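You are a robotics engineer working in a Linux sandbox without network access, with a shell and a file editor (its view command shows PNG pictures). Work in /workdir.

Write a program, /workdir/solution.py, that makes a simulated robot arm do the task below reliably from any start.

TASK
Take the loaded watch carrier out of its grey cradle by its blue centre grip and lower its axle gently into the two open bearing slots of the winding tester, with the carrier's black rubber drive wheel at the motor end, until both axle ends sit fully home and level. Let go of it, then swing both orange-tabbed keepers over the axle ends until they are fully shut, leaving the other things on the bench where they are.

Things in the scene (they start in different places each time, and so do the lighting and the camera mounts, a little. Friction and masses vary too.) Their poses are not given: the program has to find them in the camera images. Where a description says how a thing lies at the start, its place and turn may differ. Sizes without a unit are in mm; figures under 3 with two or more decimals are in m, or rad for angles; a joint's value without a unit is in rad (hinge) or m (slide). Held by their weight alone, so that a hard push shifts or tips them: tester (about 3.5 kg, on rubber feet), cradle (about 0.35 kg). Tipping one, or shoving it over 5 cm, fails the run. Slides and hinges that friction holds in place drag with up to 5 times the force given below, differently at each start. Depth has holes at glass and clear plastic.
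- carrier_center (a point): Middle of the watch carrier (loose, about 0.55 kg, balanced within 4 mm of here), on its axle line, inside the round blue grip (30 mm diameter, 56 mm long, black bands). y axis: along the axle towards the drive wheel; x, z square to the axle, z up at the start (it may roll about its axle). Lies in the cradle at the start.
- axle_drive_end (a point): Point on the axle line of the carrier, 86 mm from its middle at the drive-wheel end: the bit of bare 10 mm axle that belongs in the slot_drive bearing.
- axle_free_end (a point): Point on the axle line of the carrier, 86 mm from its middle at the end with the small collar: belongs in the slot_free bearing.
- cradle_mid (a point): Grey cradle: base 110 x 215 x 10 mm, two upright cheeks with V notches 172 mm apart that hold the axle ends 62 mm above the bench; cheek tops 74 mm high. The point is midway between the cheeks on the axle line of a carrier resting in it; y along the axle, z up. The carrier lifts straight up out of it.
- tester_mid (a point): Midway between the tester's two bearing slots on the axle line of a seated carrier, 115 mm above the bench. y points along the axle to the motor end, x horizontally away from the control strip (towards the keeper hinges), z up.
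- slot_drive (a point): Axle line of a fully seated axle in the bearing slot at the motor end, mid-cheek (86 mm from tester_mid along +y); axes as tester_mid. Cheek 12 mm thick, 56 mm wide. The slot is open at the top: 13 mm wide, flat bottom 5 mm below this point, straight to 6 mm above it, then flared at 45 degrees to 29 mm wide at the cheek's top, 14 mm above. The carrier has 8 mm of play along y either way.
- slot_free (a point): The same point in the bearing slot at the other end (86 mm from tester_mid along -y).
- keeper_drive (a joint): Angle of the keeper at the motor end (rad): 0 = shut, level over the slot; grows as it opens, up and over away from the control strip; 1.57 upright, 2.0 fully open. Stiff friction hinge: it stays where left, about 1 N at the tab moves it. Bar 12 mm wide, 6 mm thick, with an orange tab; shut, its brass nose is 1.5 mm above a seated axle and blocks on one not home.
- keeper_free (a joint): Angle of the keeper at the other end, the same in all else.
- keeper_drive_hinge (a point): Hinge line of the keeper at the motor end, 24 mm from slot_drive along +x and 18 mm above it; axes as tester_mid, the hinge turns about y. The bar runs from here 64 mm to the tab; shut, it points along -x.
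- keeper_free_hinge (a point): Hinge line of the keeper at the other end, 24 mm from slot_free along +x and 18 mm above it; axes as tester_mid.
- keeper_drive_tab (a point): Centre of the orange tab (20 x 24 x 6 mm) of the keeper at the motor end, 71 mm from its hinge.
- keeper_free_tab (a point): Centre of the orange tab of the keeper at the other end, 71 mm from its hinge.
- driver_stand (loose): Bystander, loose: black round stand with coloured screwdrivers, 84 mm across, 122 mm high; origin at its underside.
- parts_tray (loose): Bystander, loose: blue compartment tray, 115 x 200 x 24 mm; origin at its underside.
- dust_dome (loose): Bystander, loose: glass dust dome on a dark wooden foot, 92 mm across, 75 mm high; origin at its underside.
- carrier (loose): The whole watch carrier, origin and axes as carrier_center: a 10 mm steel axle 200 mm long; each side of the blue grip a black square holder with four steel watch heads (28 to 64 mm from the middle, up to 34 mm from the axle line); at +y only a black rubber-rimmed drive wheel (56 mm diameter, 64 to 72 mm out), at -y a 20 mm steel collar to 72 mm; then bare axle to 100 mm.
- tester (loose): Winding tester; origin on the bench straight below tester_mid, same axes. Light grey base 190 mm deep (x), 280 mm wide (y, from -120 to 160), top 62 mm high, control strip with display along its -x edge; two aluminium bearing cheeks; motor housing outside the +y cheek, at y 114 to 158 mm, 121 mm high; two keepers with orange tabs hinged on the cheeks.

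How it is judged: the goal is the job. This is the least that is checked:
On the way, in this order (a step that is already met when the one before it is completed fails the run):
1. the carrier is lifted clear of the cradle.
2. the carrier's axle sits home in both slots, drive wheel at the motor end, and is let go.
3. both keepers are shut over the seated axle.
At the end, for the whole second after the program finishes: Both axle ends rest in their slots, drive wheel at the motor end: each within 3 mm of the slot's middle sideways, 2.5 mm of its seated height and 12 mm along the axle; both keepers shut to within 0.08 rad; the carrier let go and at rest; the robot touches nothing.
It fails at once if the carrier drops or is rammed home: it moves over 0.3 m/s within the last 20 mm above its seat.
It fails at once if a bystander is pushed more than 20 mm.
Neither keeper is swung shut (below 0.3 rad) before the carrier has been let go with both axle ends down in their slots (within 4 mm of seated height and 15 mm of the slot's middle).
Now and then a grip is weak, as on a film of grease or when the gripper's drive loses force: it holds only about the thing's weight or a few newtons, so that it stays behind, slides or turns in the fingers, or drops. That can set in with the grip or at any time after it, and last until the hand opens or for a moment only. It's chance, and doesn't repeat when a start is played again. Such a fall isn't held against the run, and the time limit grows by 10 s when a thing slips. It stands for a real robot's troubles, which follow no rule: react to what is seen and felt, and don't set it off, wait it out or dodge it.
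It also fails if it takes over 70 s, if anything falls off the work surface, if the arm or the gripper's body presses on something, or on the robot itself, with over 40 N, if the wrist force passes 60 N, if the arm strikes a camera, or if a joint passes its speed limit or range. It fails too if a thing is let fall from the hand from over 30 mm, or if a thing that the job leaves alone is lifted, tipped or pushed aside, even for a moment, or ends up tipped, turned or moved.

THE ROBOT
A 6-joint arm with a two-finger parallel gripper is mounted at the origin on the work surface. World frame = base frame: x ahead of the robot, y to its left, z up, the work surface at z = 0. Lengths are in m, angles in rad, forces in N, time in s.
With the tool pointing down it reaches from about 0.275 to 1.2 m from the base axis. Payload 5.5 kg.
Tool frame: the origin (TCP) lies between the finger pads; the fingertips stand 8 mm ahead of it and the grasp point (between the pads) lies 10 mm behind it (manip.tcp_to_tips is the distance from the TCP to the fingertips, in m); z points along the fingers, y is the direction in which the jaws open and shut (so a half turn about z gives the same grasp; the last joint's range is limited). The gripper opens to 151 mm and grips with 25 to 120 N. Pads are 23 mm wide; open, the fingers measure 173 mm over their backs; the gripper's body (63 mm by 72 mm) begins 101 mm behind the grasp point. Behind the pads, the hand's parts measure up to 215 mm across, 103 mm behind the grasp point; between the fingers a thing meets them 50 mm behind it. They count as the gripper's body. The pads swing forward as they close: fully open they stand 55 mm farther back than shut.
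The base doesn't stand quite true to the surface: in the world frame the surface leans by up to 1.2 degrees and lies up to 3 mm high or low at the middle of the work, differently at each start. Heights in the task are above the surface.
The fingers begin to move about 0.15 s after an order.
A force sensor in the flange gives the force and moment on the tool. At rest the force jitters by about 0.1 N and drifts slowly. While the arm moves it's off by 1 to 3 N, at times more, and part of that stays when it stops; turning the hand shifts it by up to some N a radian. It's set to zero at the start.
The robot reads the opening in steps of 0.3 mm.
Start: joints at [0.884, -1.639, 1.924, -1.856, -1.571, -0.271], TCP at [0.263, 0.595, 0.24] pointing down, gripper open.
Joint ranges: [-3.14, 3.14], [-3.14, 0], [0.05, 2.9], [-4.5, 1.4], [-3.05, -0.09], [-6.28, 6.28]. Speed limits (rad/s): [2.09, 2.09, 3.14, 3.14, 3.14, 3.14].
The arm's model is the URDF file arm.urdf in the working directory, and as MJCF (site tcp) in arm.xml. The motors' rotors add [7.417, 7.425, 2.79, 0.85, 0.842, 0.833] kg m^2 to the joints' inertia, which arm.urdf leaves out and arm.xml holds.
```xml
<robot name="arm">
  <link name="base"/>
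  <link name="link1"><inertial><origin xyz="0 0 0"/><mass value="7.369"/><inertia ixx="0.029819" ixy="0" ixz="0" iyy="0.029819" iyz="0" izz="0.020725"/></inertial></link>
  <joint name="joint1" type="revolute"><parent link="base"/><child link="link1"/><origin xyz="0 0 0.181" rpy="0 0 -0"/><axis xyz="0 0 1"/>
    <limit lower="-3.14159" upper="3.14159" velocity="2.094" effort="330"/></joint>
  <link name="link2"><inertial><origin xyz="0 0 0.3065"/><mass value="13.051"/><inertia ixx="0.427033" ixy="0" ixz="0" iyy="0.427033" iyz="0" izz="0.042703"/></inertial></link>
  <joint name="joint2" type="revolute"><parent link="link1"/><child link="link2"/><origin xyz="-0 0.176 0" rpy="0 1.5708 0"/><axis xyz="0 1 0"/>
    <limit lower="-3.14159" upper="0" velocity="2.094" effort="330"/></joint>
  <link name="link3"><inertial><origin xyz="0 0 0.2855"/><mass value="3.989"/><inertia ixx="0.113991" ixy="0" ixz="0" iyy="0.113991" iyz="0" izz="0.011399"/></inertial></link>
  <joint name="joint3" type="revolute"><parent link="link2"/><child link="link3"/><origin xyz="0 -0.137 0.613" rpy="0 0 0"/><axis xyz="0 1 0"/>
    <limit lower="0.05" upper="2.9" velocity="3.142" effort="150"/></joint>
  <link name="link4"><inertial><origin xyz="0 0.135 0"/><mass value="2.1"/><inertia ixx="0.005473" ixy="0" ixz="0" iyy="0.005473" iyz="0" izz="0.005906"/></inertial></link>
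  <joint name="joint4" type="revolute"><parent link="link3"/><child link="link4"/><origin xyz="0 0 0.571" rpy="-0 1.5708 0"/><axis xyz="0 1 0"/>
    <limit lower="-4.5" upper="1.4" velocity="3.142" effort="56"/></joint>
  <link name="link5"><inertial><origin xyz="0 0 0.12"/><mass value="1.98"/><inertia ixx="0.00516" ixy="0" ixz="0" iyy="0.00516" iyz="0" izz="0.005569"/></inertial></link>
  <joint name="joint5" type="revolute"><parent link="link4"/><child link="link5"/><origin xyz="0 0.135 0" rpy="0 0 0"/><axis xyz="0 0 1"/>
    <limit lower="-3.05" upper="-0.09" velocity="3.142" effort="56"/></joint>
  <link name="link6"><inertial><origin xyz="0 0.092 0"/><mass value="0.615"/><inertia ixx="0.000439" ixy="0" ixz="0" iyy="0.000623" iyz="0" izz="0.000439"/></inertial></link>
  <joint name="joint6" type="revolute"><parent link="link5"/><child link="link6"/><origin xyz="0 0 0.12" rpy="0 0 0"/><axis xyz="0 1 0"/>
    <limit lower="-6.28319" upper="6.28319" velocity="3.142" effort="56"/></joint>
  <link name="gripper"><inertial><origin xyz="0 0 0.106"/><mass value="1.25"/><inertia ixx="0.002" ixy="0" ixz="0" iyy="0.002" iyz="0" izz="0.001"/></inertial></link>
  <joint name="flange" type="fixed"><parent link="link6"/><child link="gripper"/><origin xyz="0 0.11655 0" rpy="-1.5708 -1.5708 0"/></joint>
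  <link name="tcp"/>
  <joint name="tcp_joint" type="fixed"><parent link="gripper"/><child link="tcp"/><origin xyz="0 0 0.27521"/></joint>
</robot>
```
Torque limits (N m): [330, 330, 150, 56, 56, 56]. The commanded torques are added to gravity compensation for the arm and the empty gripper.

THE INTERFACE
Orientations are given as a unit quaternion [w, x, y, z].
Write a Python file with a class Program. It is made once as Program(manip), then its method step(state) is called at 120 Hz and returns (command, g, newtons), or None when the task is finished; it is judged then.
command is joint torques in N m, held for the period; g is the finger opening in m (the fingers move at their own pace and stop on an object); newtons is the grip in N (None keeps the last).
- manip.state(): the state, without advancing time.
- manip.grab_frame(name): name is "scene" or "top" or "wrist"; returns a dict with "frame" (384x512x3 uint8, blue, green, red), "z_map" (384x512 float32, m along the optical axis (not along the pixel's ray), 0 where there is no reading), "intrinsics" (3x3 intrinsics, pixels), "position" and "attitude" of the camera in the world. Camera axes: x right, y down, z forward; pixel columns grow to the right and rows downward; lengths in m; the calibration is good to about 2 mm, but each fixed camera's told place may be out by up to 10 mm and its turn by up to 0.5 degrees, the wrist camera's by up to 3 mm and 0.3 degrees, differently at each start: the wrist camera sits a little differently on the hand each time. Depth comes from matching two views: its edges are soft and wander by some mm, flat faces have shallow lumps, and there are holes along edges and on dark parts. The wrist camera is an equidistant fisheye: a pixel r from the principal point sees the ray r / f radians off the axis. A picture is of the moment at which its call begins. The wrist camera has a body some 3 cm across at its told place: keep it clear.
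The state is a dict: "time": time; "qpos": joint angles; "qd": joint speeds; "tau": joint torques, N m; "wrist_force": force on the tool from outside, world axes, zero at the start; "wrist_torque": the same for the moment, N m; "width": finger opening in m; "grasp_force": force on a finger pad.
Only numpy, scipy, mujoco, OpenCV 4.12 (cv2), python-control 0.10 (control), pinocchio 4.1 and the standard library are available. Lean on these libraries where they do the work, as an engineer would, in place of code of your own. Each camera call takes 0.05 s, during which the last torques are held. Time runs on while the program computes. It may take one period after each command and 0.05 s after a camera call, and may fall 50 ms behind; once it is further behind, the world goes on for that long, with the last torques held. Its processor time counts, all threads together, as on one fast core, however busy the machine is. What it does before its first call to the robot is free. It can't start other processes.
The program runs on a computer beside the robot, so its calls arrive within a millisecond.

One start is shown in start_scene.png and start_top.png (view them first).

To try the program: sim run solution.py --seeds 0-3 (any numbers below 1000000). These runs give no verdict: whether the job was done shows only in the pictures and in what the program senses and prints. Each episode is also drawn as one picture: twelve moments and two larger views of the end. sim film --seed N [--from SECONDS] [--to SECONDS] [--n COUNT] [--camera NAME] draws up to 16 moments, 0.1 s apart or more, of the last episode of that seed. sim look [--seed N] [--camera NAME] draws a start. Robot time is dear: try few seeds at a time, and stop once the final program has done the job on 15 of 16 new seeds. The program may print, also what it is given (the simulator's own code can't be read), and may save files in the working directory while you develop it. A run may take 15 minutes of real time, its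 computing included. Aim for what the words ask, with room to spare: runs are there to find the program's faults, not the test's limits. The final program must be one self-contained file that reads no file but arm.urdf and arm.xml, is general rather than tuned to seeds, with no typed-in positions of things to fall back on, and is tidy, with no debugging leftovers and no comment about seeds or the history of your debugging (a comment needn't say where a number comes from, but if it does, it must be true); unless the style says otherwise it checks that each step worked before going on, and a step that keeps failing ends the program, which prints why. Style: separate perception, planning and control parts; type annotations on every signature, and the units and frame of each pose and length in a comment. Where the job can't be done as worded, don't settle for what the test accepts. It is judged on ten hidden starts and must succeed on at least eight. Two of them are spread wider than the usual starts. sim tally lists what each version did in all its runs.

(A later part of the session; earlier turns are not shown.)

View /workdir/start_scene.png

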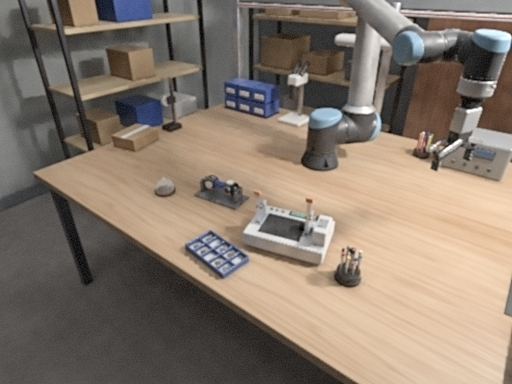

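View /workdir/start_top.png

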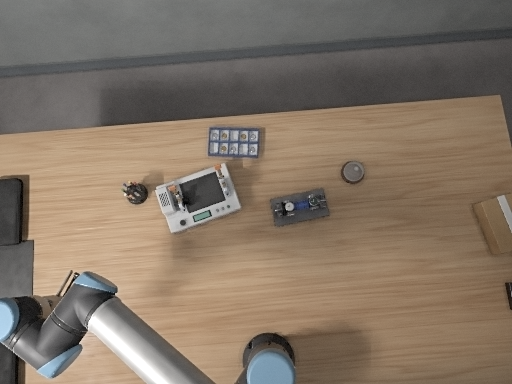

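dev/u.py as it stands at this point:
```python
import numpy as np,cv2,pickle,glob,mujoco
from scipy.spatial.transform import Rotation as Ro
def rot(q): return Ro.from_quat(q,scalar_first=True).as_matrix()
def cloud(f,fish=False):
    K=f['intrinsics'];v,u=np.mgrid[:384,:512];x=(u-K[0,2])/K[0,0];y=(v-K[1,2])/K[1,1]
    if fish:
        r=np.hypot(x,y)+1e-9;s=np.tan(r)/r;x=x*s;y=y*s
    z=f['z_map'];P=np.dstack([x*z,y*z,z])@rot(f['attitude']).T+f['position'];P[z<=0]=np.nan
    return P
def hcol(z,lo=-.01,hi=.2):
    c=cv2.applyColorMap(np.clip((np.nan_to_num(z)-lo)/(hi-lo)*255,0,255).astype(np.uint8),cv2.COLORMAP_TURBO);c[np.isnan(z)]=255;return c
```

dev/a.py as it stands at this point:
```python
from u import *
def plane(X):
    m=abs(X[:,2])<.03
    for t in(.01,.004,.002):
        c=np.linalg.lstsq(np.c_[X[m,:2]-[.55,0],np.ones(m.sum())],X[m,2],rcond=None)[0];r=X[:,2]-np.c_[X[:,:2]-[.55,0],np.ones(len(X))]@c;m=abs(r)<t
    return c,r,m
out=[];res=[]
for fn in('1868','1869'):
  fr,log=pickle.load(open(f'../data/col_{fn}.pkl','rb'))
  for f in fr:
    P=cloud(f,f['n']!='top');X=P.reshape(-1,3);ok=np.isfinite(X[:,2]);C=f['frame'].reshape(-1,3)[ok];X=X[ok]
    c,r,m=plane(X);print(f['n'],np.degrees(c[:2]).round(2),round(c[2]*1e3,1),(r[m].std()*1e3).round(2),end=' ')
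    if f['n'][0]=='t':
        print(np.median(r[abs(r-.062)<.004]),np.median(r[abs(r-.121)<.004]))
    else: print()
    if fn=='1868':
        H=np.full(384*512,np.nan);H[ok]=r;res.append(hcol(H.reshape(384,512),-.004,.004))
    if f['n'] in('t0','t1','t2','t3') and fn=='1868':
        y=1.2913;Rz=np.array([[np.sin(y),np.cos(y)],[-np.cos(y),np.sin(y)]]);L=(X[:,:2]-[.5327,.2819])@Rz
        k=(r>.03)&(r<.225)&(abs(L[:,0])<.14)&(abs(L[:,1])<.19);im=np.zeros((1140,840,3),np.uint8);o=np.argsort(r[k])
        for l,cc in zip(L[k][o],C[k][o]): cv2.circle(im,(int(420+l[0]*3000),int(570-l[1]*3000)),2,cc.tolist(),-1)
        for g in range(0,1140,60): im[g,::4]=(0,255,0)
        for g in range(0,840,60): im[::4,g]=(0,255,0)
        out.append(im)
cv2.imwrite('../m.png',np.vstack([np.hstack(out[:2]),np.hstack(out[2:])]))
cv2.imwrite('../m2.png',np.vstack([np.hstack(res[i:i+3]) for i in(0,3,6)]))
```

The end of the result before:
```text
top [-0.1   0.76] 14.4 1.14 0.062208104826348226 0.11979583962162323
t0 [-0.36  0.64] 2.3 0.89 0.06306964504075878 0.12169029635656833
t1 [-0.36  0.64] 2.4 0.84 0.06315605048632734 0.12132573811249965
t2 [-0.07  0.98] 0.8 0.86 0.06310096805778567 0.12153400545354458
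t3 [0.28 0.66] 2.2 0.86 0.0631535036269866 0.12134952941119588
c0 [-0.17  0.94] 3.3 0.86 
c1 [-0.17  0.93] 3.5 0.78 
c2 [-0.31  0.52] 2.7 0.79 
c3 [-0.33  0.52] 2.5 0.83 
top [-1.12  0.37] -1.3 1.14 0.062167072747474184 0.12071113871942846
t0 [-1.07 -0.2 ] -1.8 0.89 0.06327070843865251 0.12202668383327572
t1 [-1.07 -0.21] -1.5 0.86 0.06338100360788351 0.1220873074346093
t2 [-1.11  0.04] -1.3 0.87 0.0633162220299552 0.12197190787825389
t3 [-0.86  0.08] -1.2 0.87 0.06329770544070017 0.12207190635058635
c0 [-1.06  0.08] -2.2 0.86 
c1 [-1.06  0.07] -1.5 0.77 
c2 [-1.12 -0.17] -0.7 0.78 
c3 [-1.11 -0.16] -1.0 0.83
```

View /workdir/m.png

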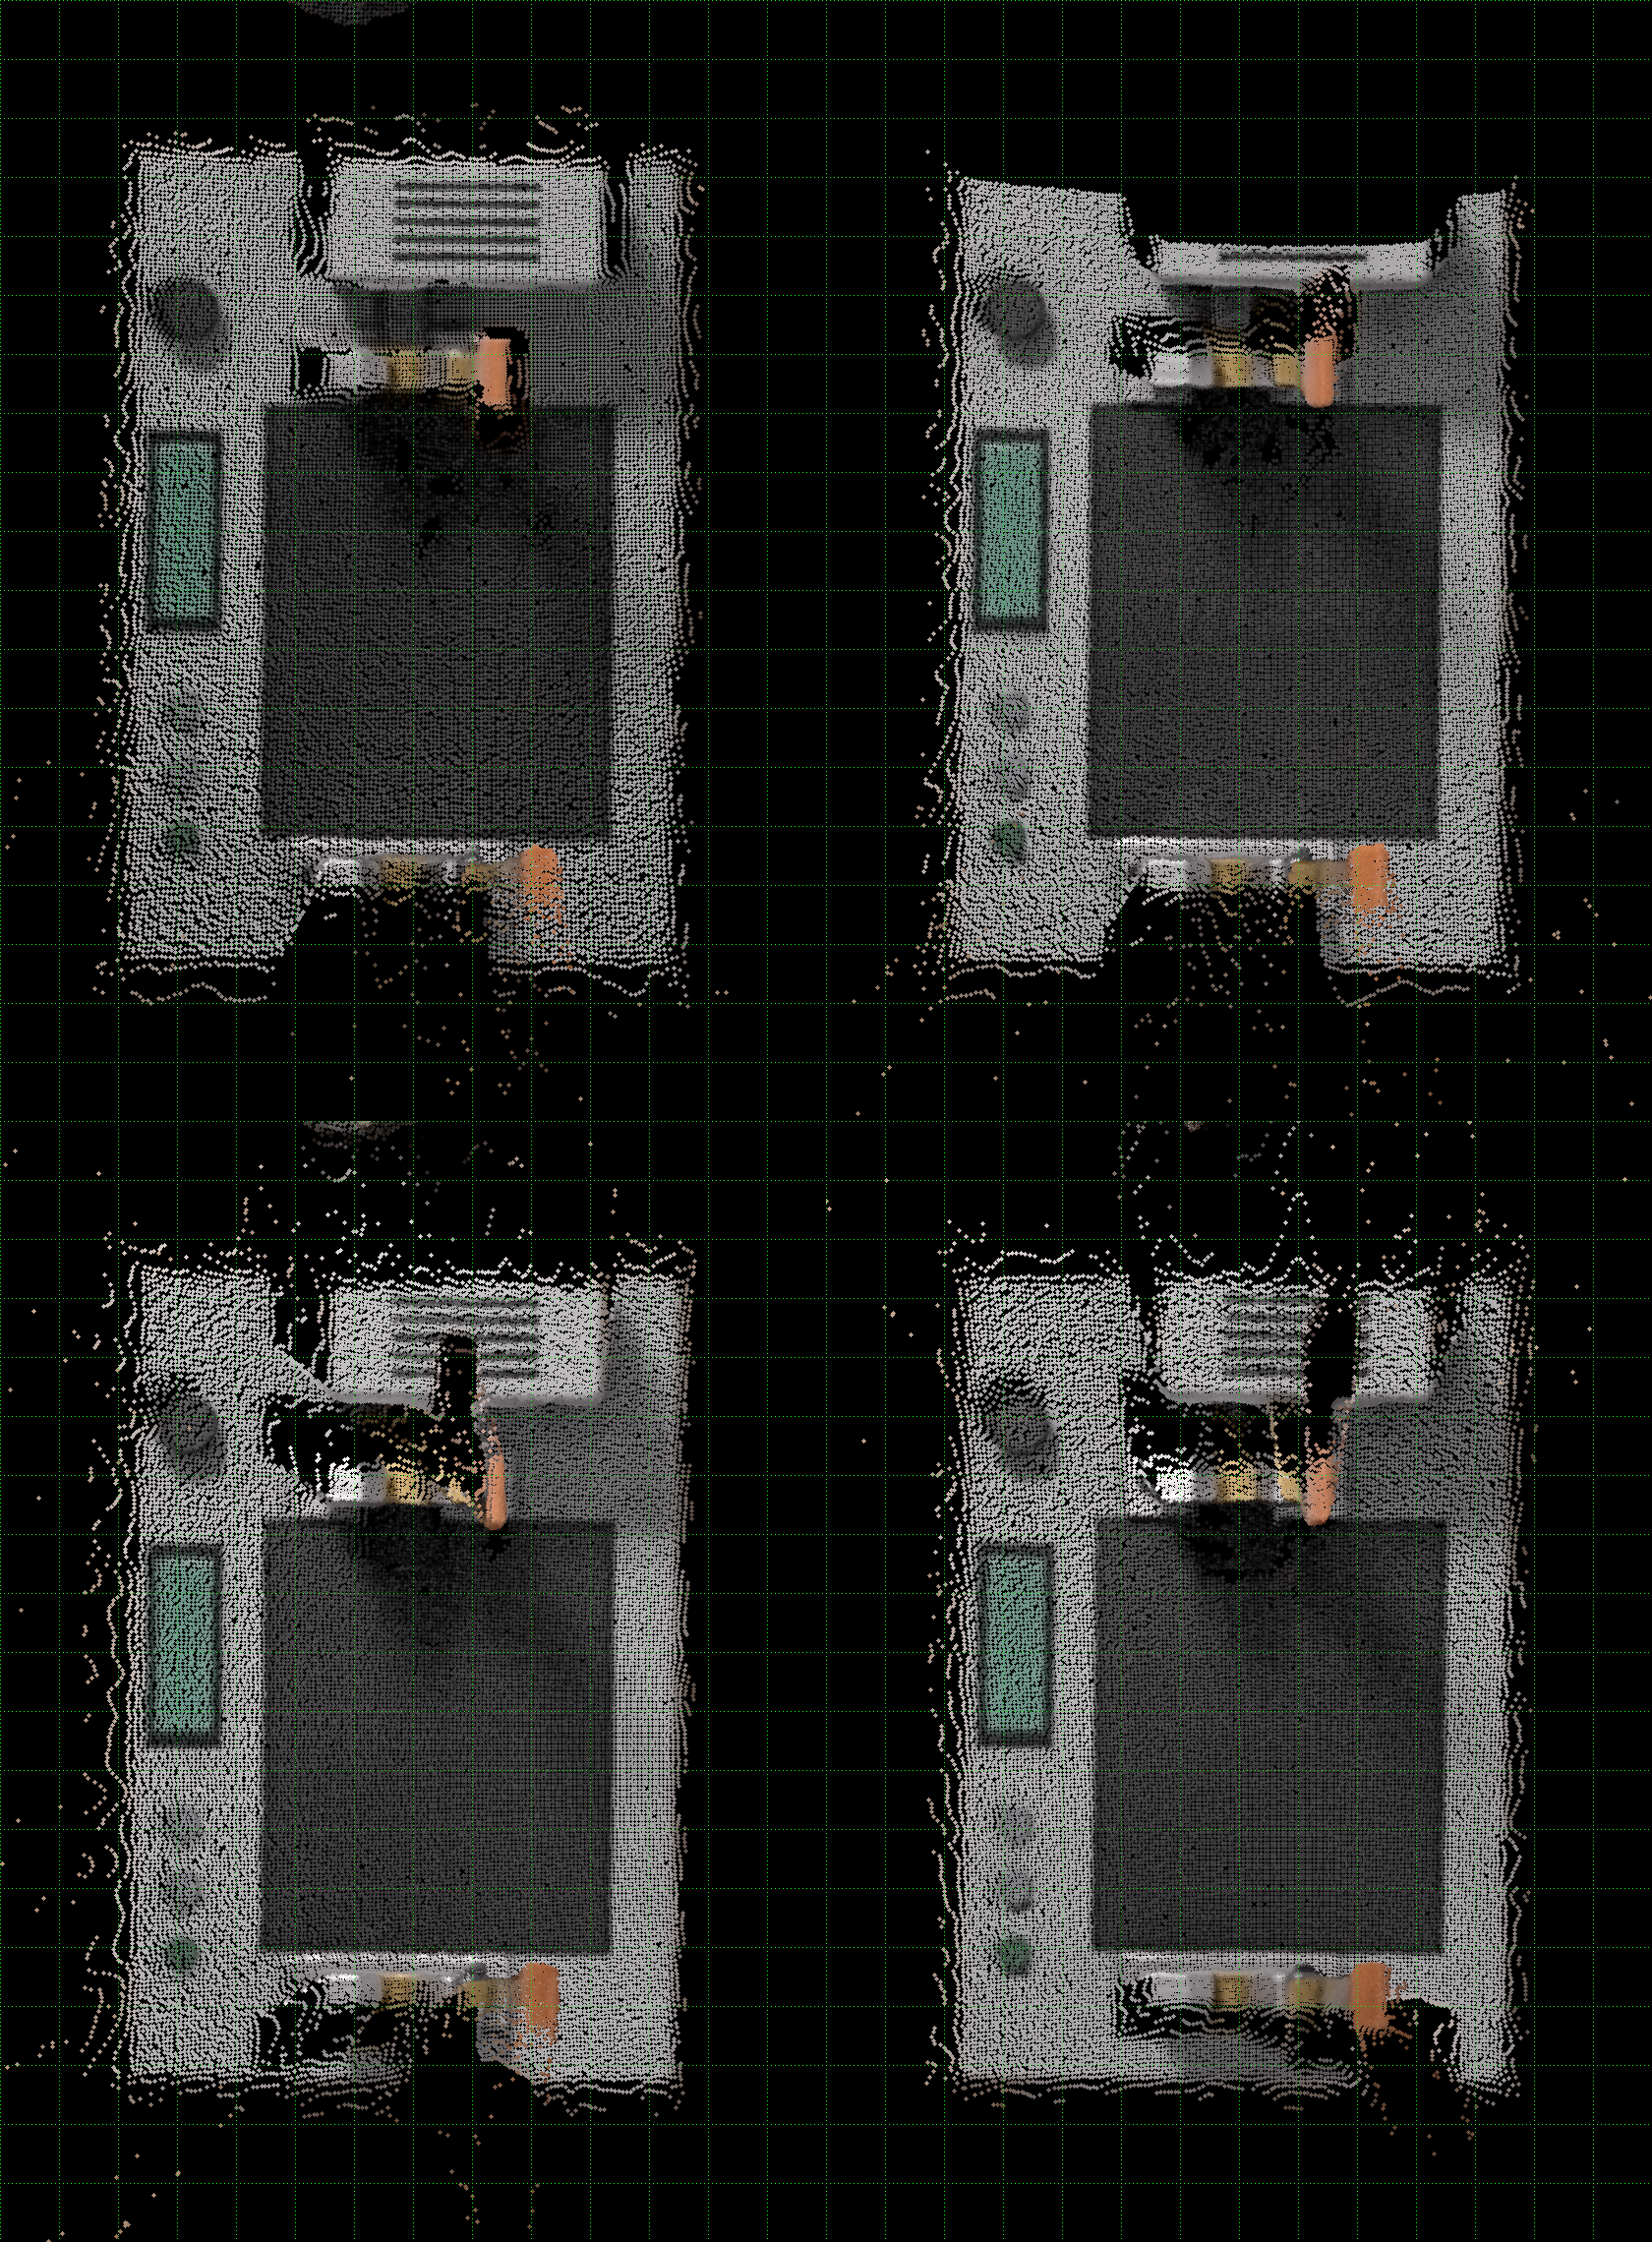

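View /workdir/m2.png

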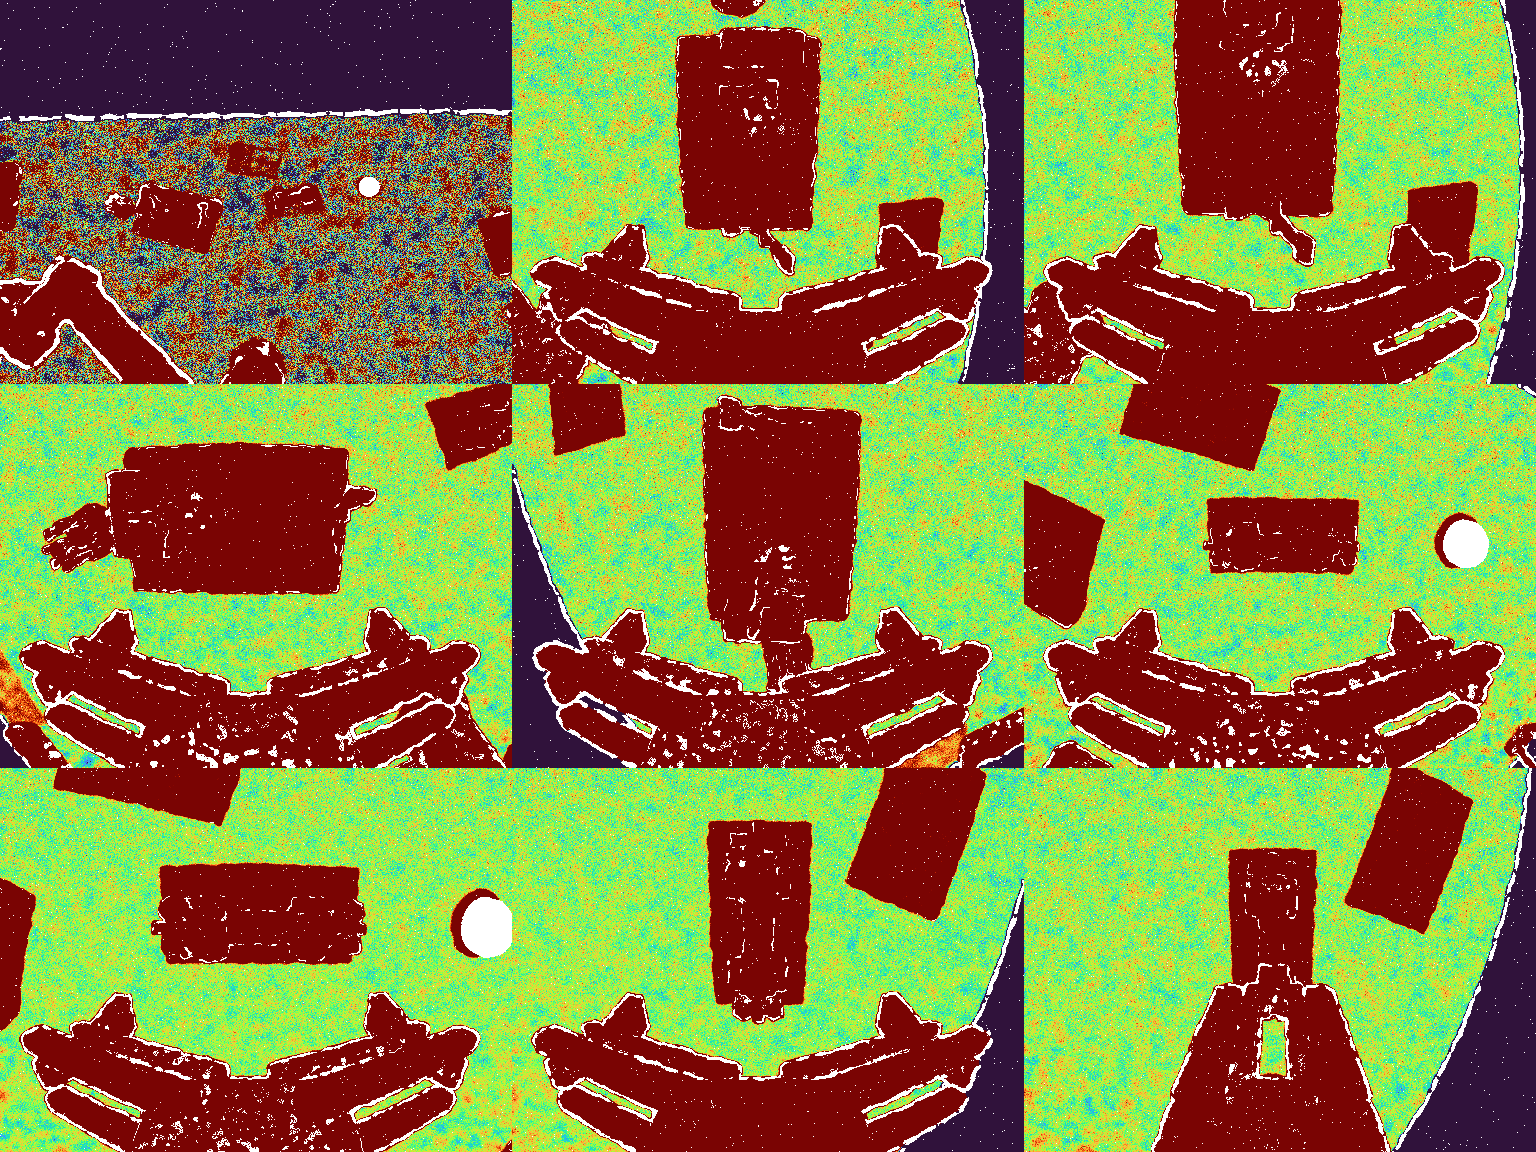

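```bash
cd /workdir/dev; cat > a.py <<'E'
from u import *
fr,log=pickle.load(open('../data/col_1868.pkl','rb'))
m=mujoco.MjModel.from_xml_path('../arm.xml');D=mujoco.MjData(m)
def plot(a,b,C,s=4000,W=900,H=500,o=None):
    im=np.full((H,W,3),255,np.uint8)
    for g in np.arange(-.2,.2,.01):
        c=(200,200,200) if abs(round(g*100))%5 else (0,0,255)
        cv2.line(im,(int(W/2+g*s),0),(int(W/2+g*s),H),c);cv2.line(im,(0,int(H/2-g*s)),(W,int(H/2-g*s)),c)
    for i in (np.argsort(o) if o is not None else range(len(a))): cv2.circle(im,(int(W/2+a[i]*s),int(H/2-b[i]*s)),1 if o is None else 2,C[i].tolist(),-1)
    return im
rows=[]
for f in fr[6:8]:
    X=cloud(f,True).reshape(-1,3);C=f['frame'].reshape(-1,3);y=1.7404
    L=(X-[.5946,-.1435,.062])@np.array([[np.sin(y),np.cos(y),0],[-np.cos(y),np.sin(y),0],[0,0,1]])
    k=(abs(L[:,0])<.06)&(abs(L[:,1])<.12)&(abs(L[:,2])<.045);L=L[k];C=C[k]
    rows.append(np.hstack([plot(L[:,1],L[:,0],C,o=L[:,2]),plot(L[:,1],L[:,2],C)]))
r=[]
for f in (fr[7],fr[8]):
    D.qpos[:]=f['q'];mujoco.mj_forward(m,D);X=(cloud(f,True).reshape(-1,3)-D.site_xpos[0])@D.site_xmat[0].reshape(3,3);C=f['frame'].reshape(-1,3);k=(X[:,2]<.015)&(abs(X[:,1])<.13)
    X=X[k];C=C[k];rows.append(np.hstack([plot(X[:,1],-X[:,2]-.08,C,2500),plot(X[:,0],-X[:,2]-.08,C,2500)]))
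cv2.imwrite('../m.png',np.vstack(rows))
cv2.imwrite('../m2.png',cv2.resize(fr[6]['frame'][80:220,130:390],None,fx=5,fy=5,interpolation=cv2.INTER_CUBIC))
E
python a.py
```

View /workdir/m.png

View /workdir/m2.png

View /workdir/pics/film_6_1.png

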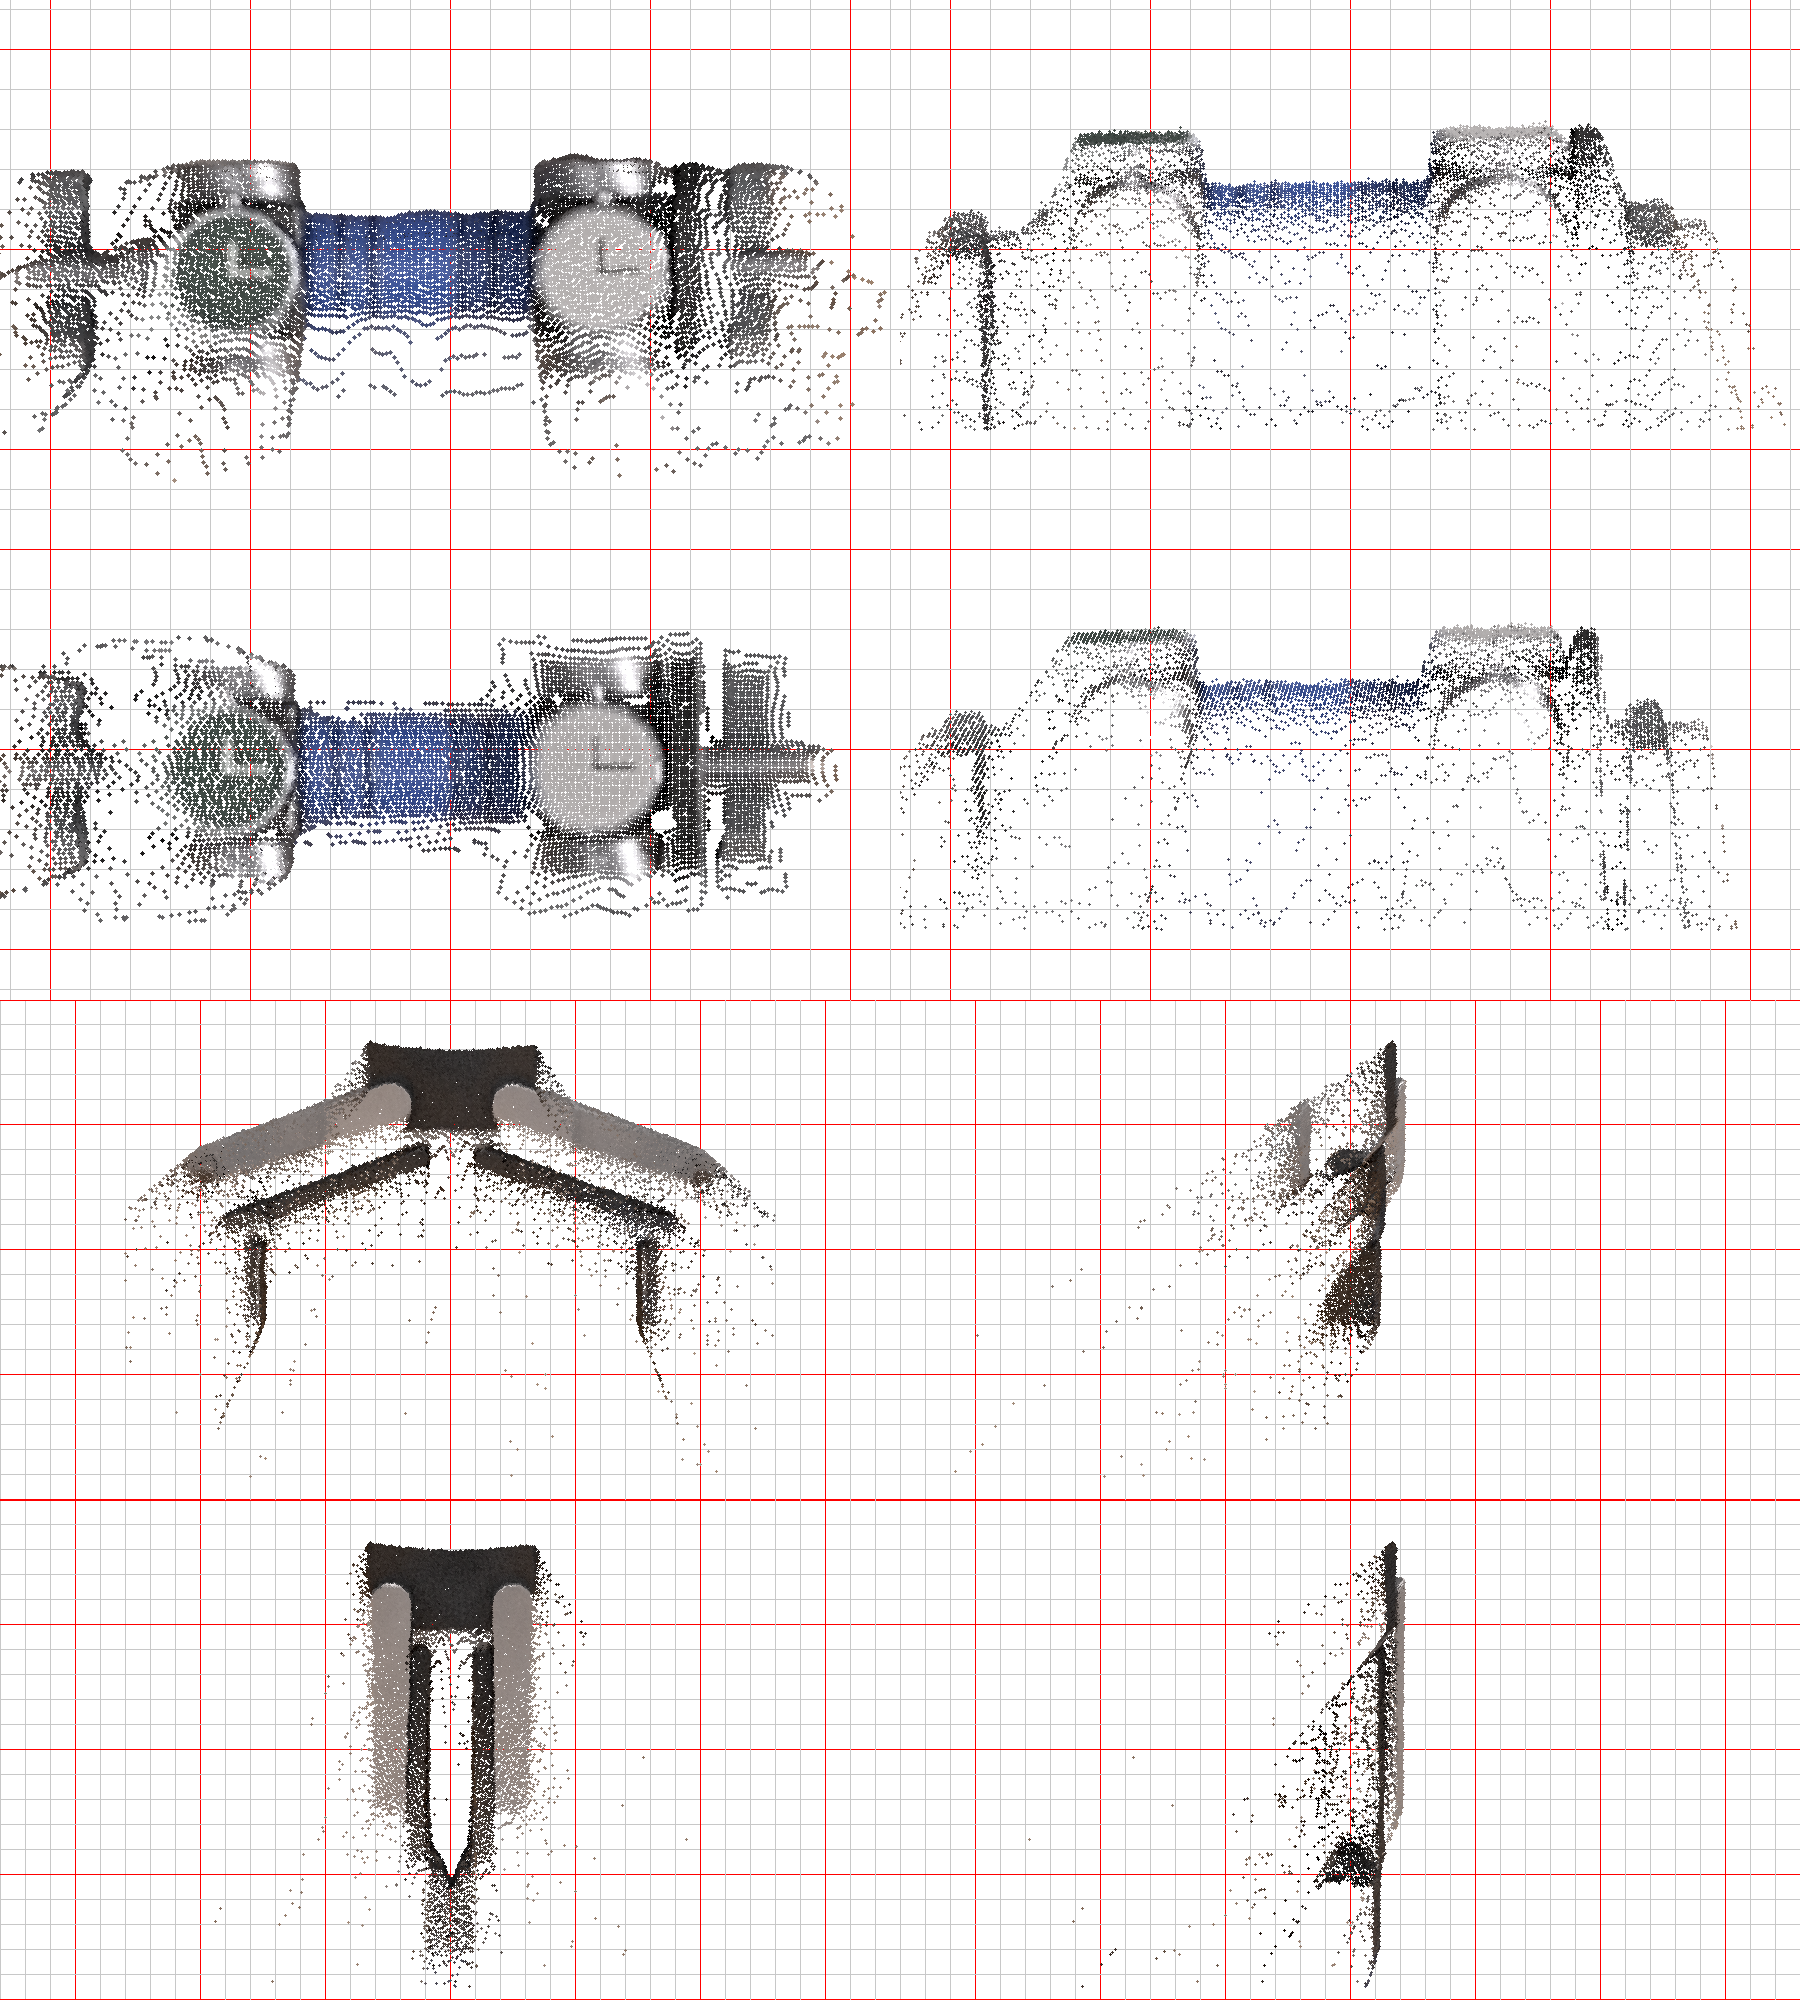

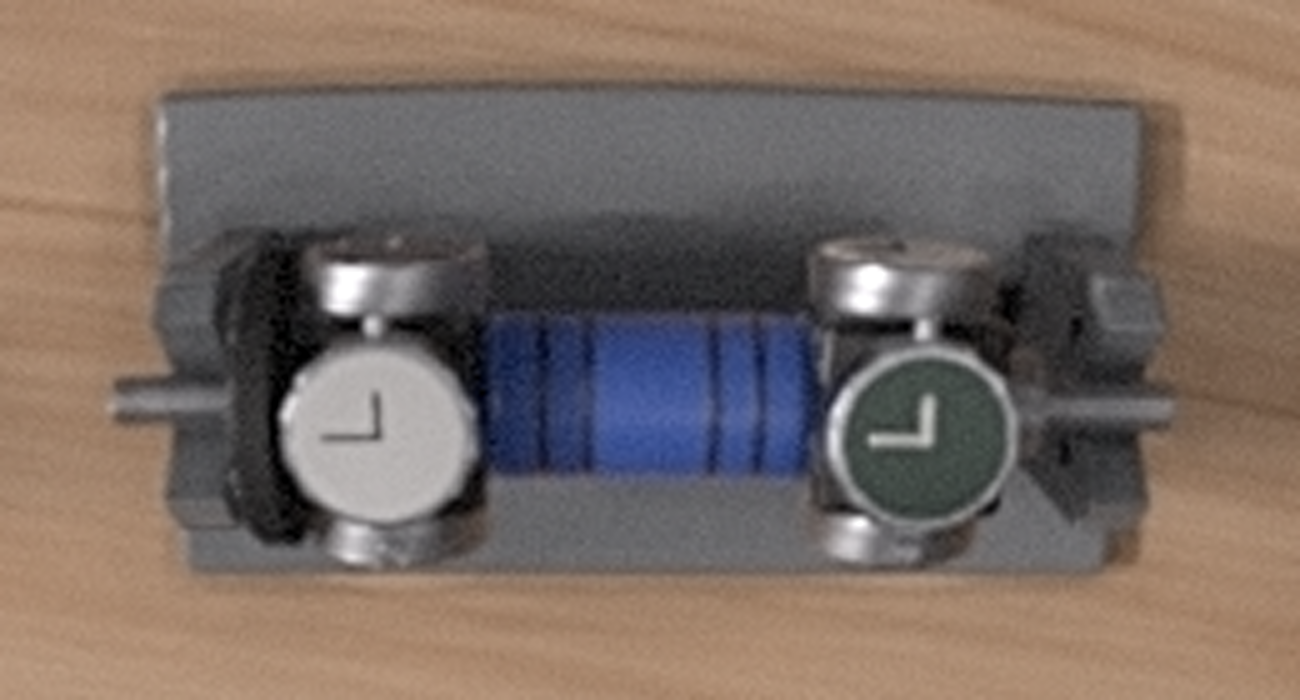

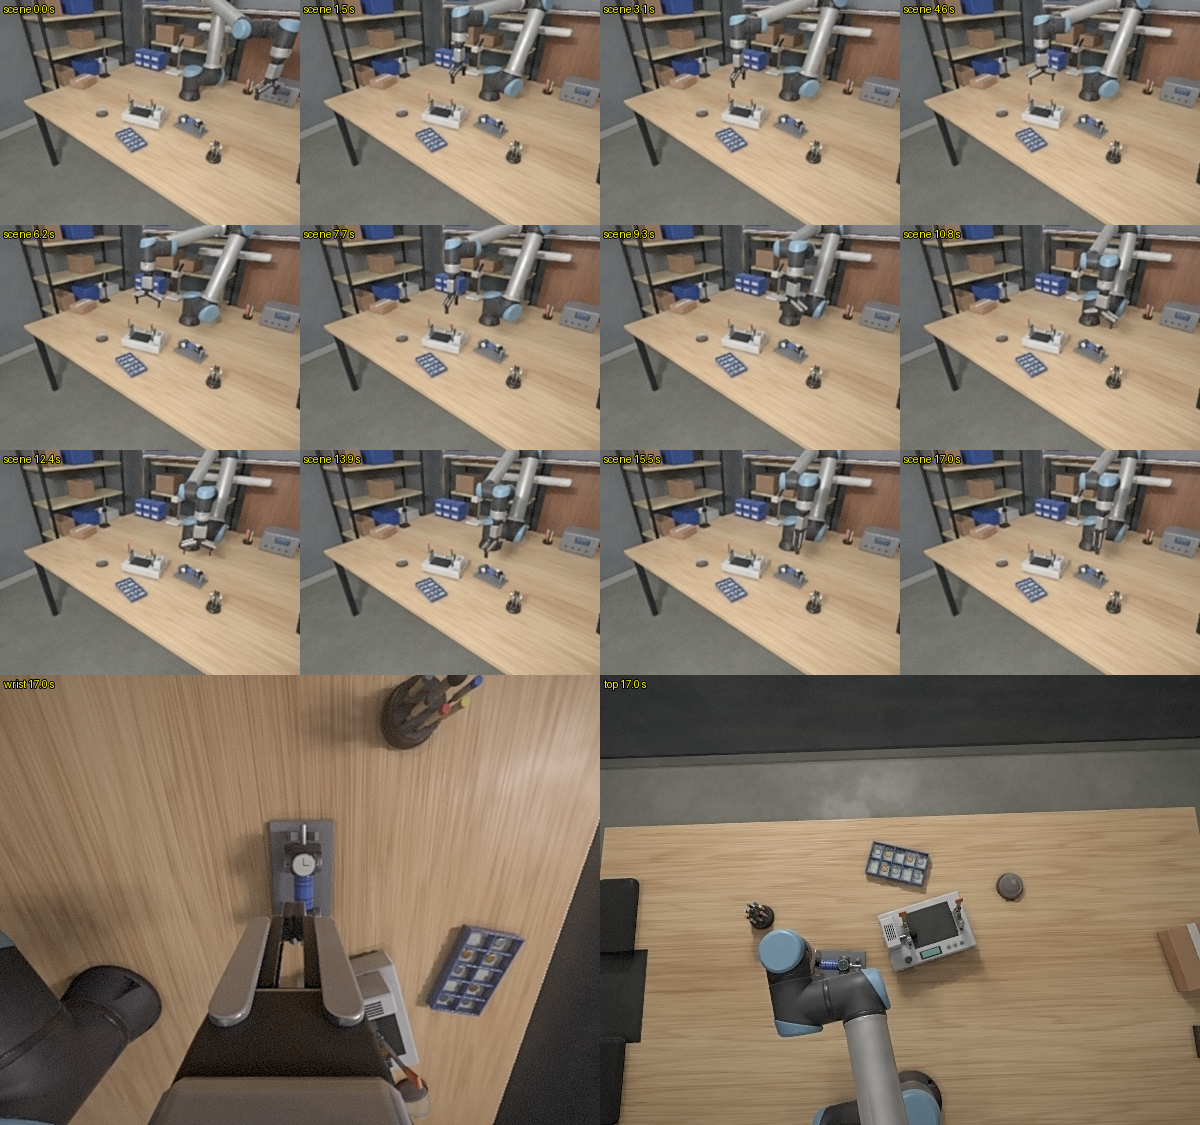

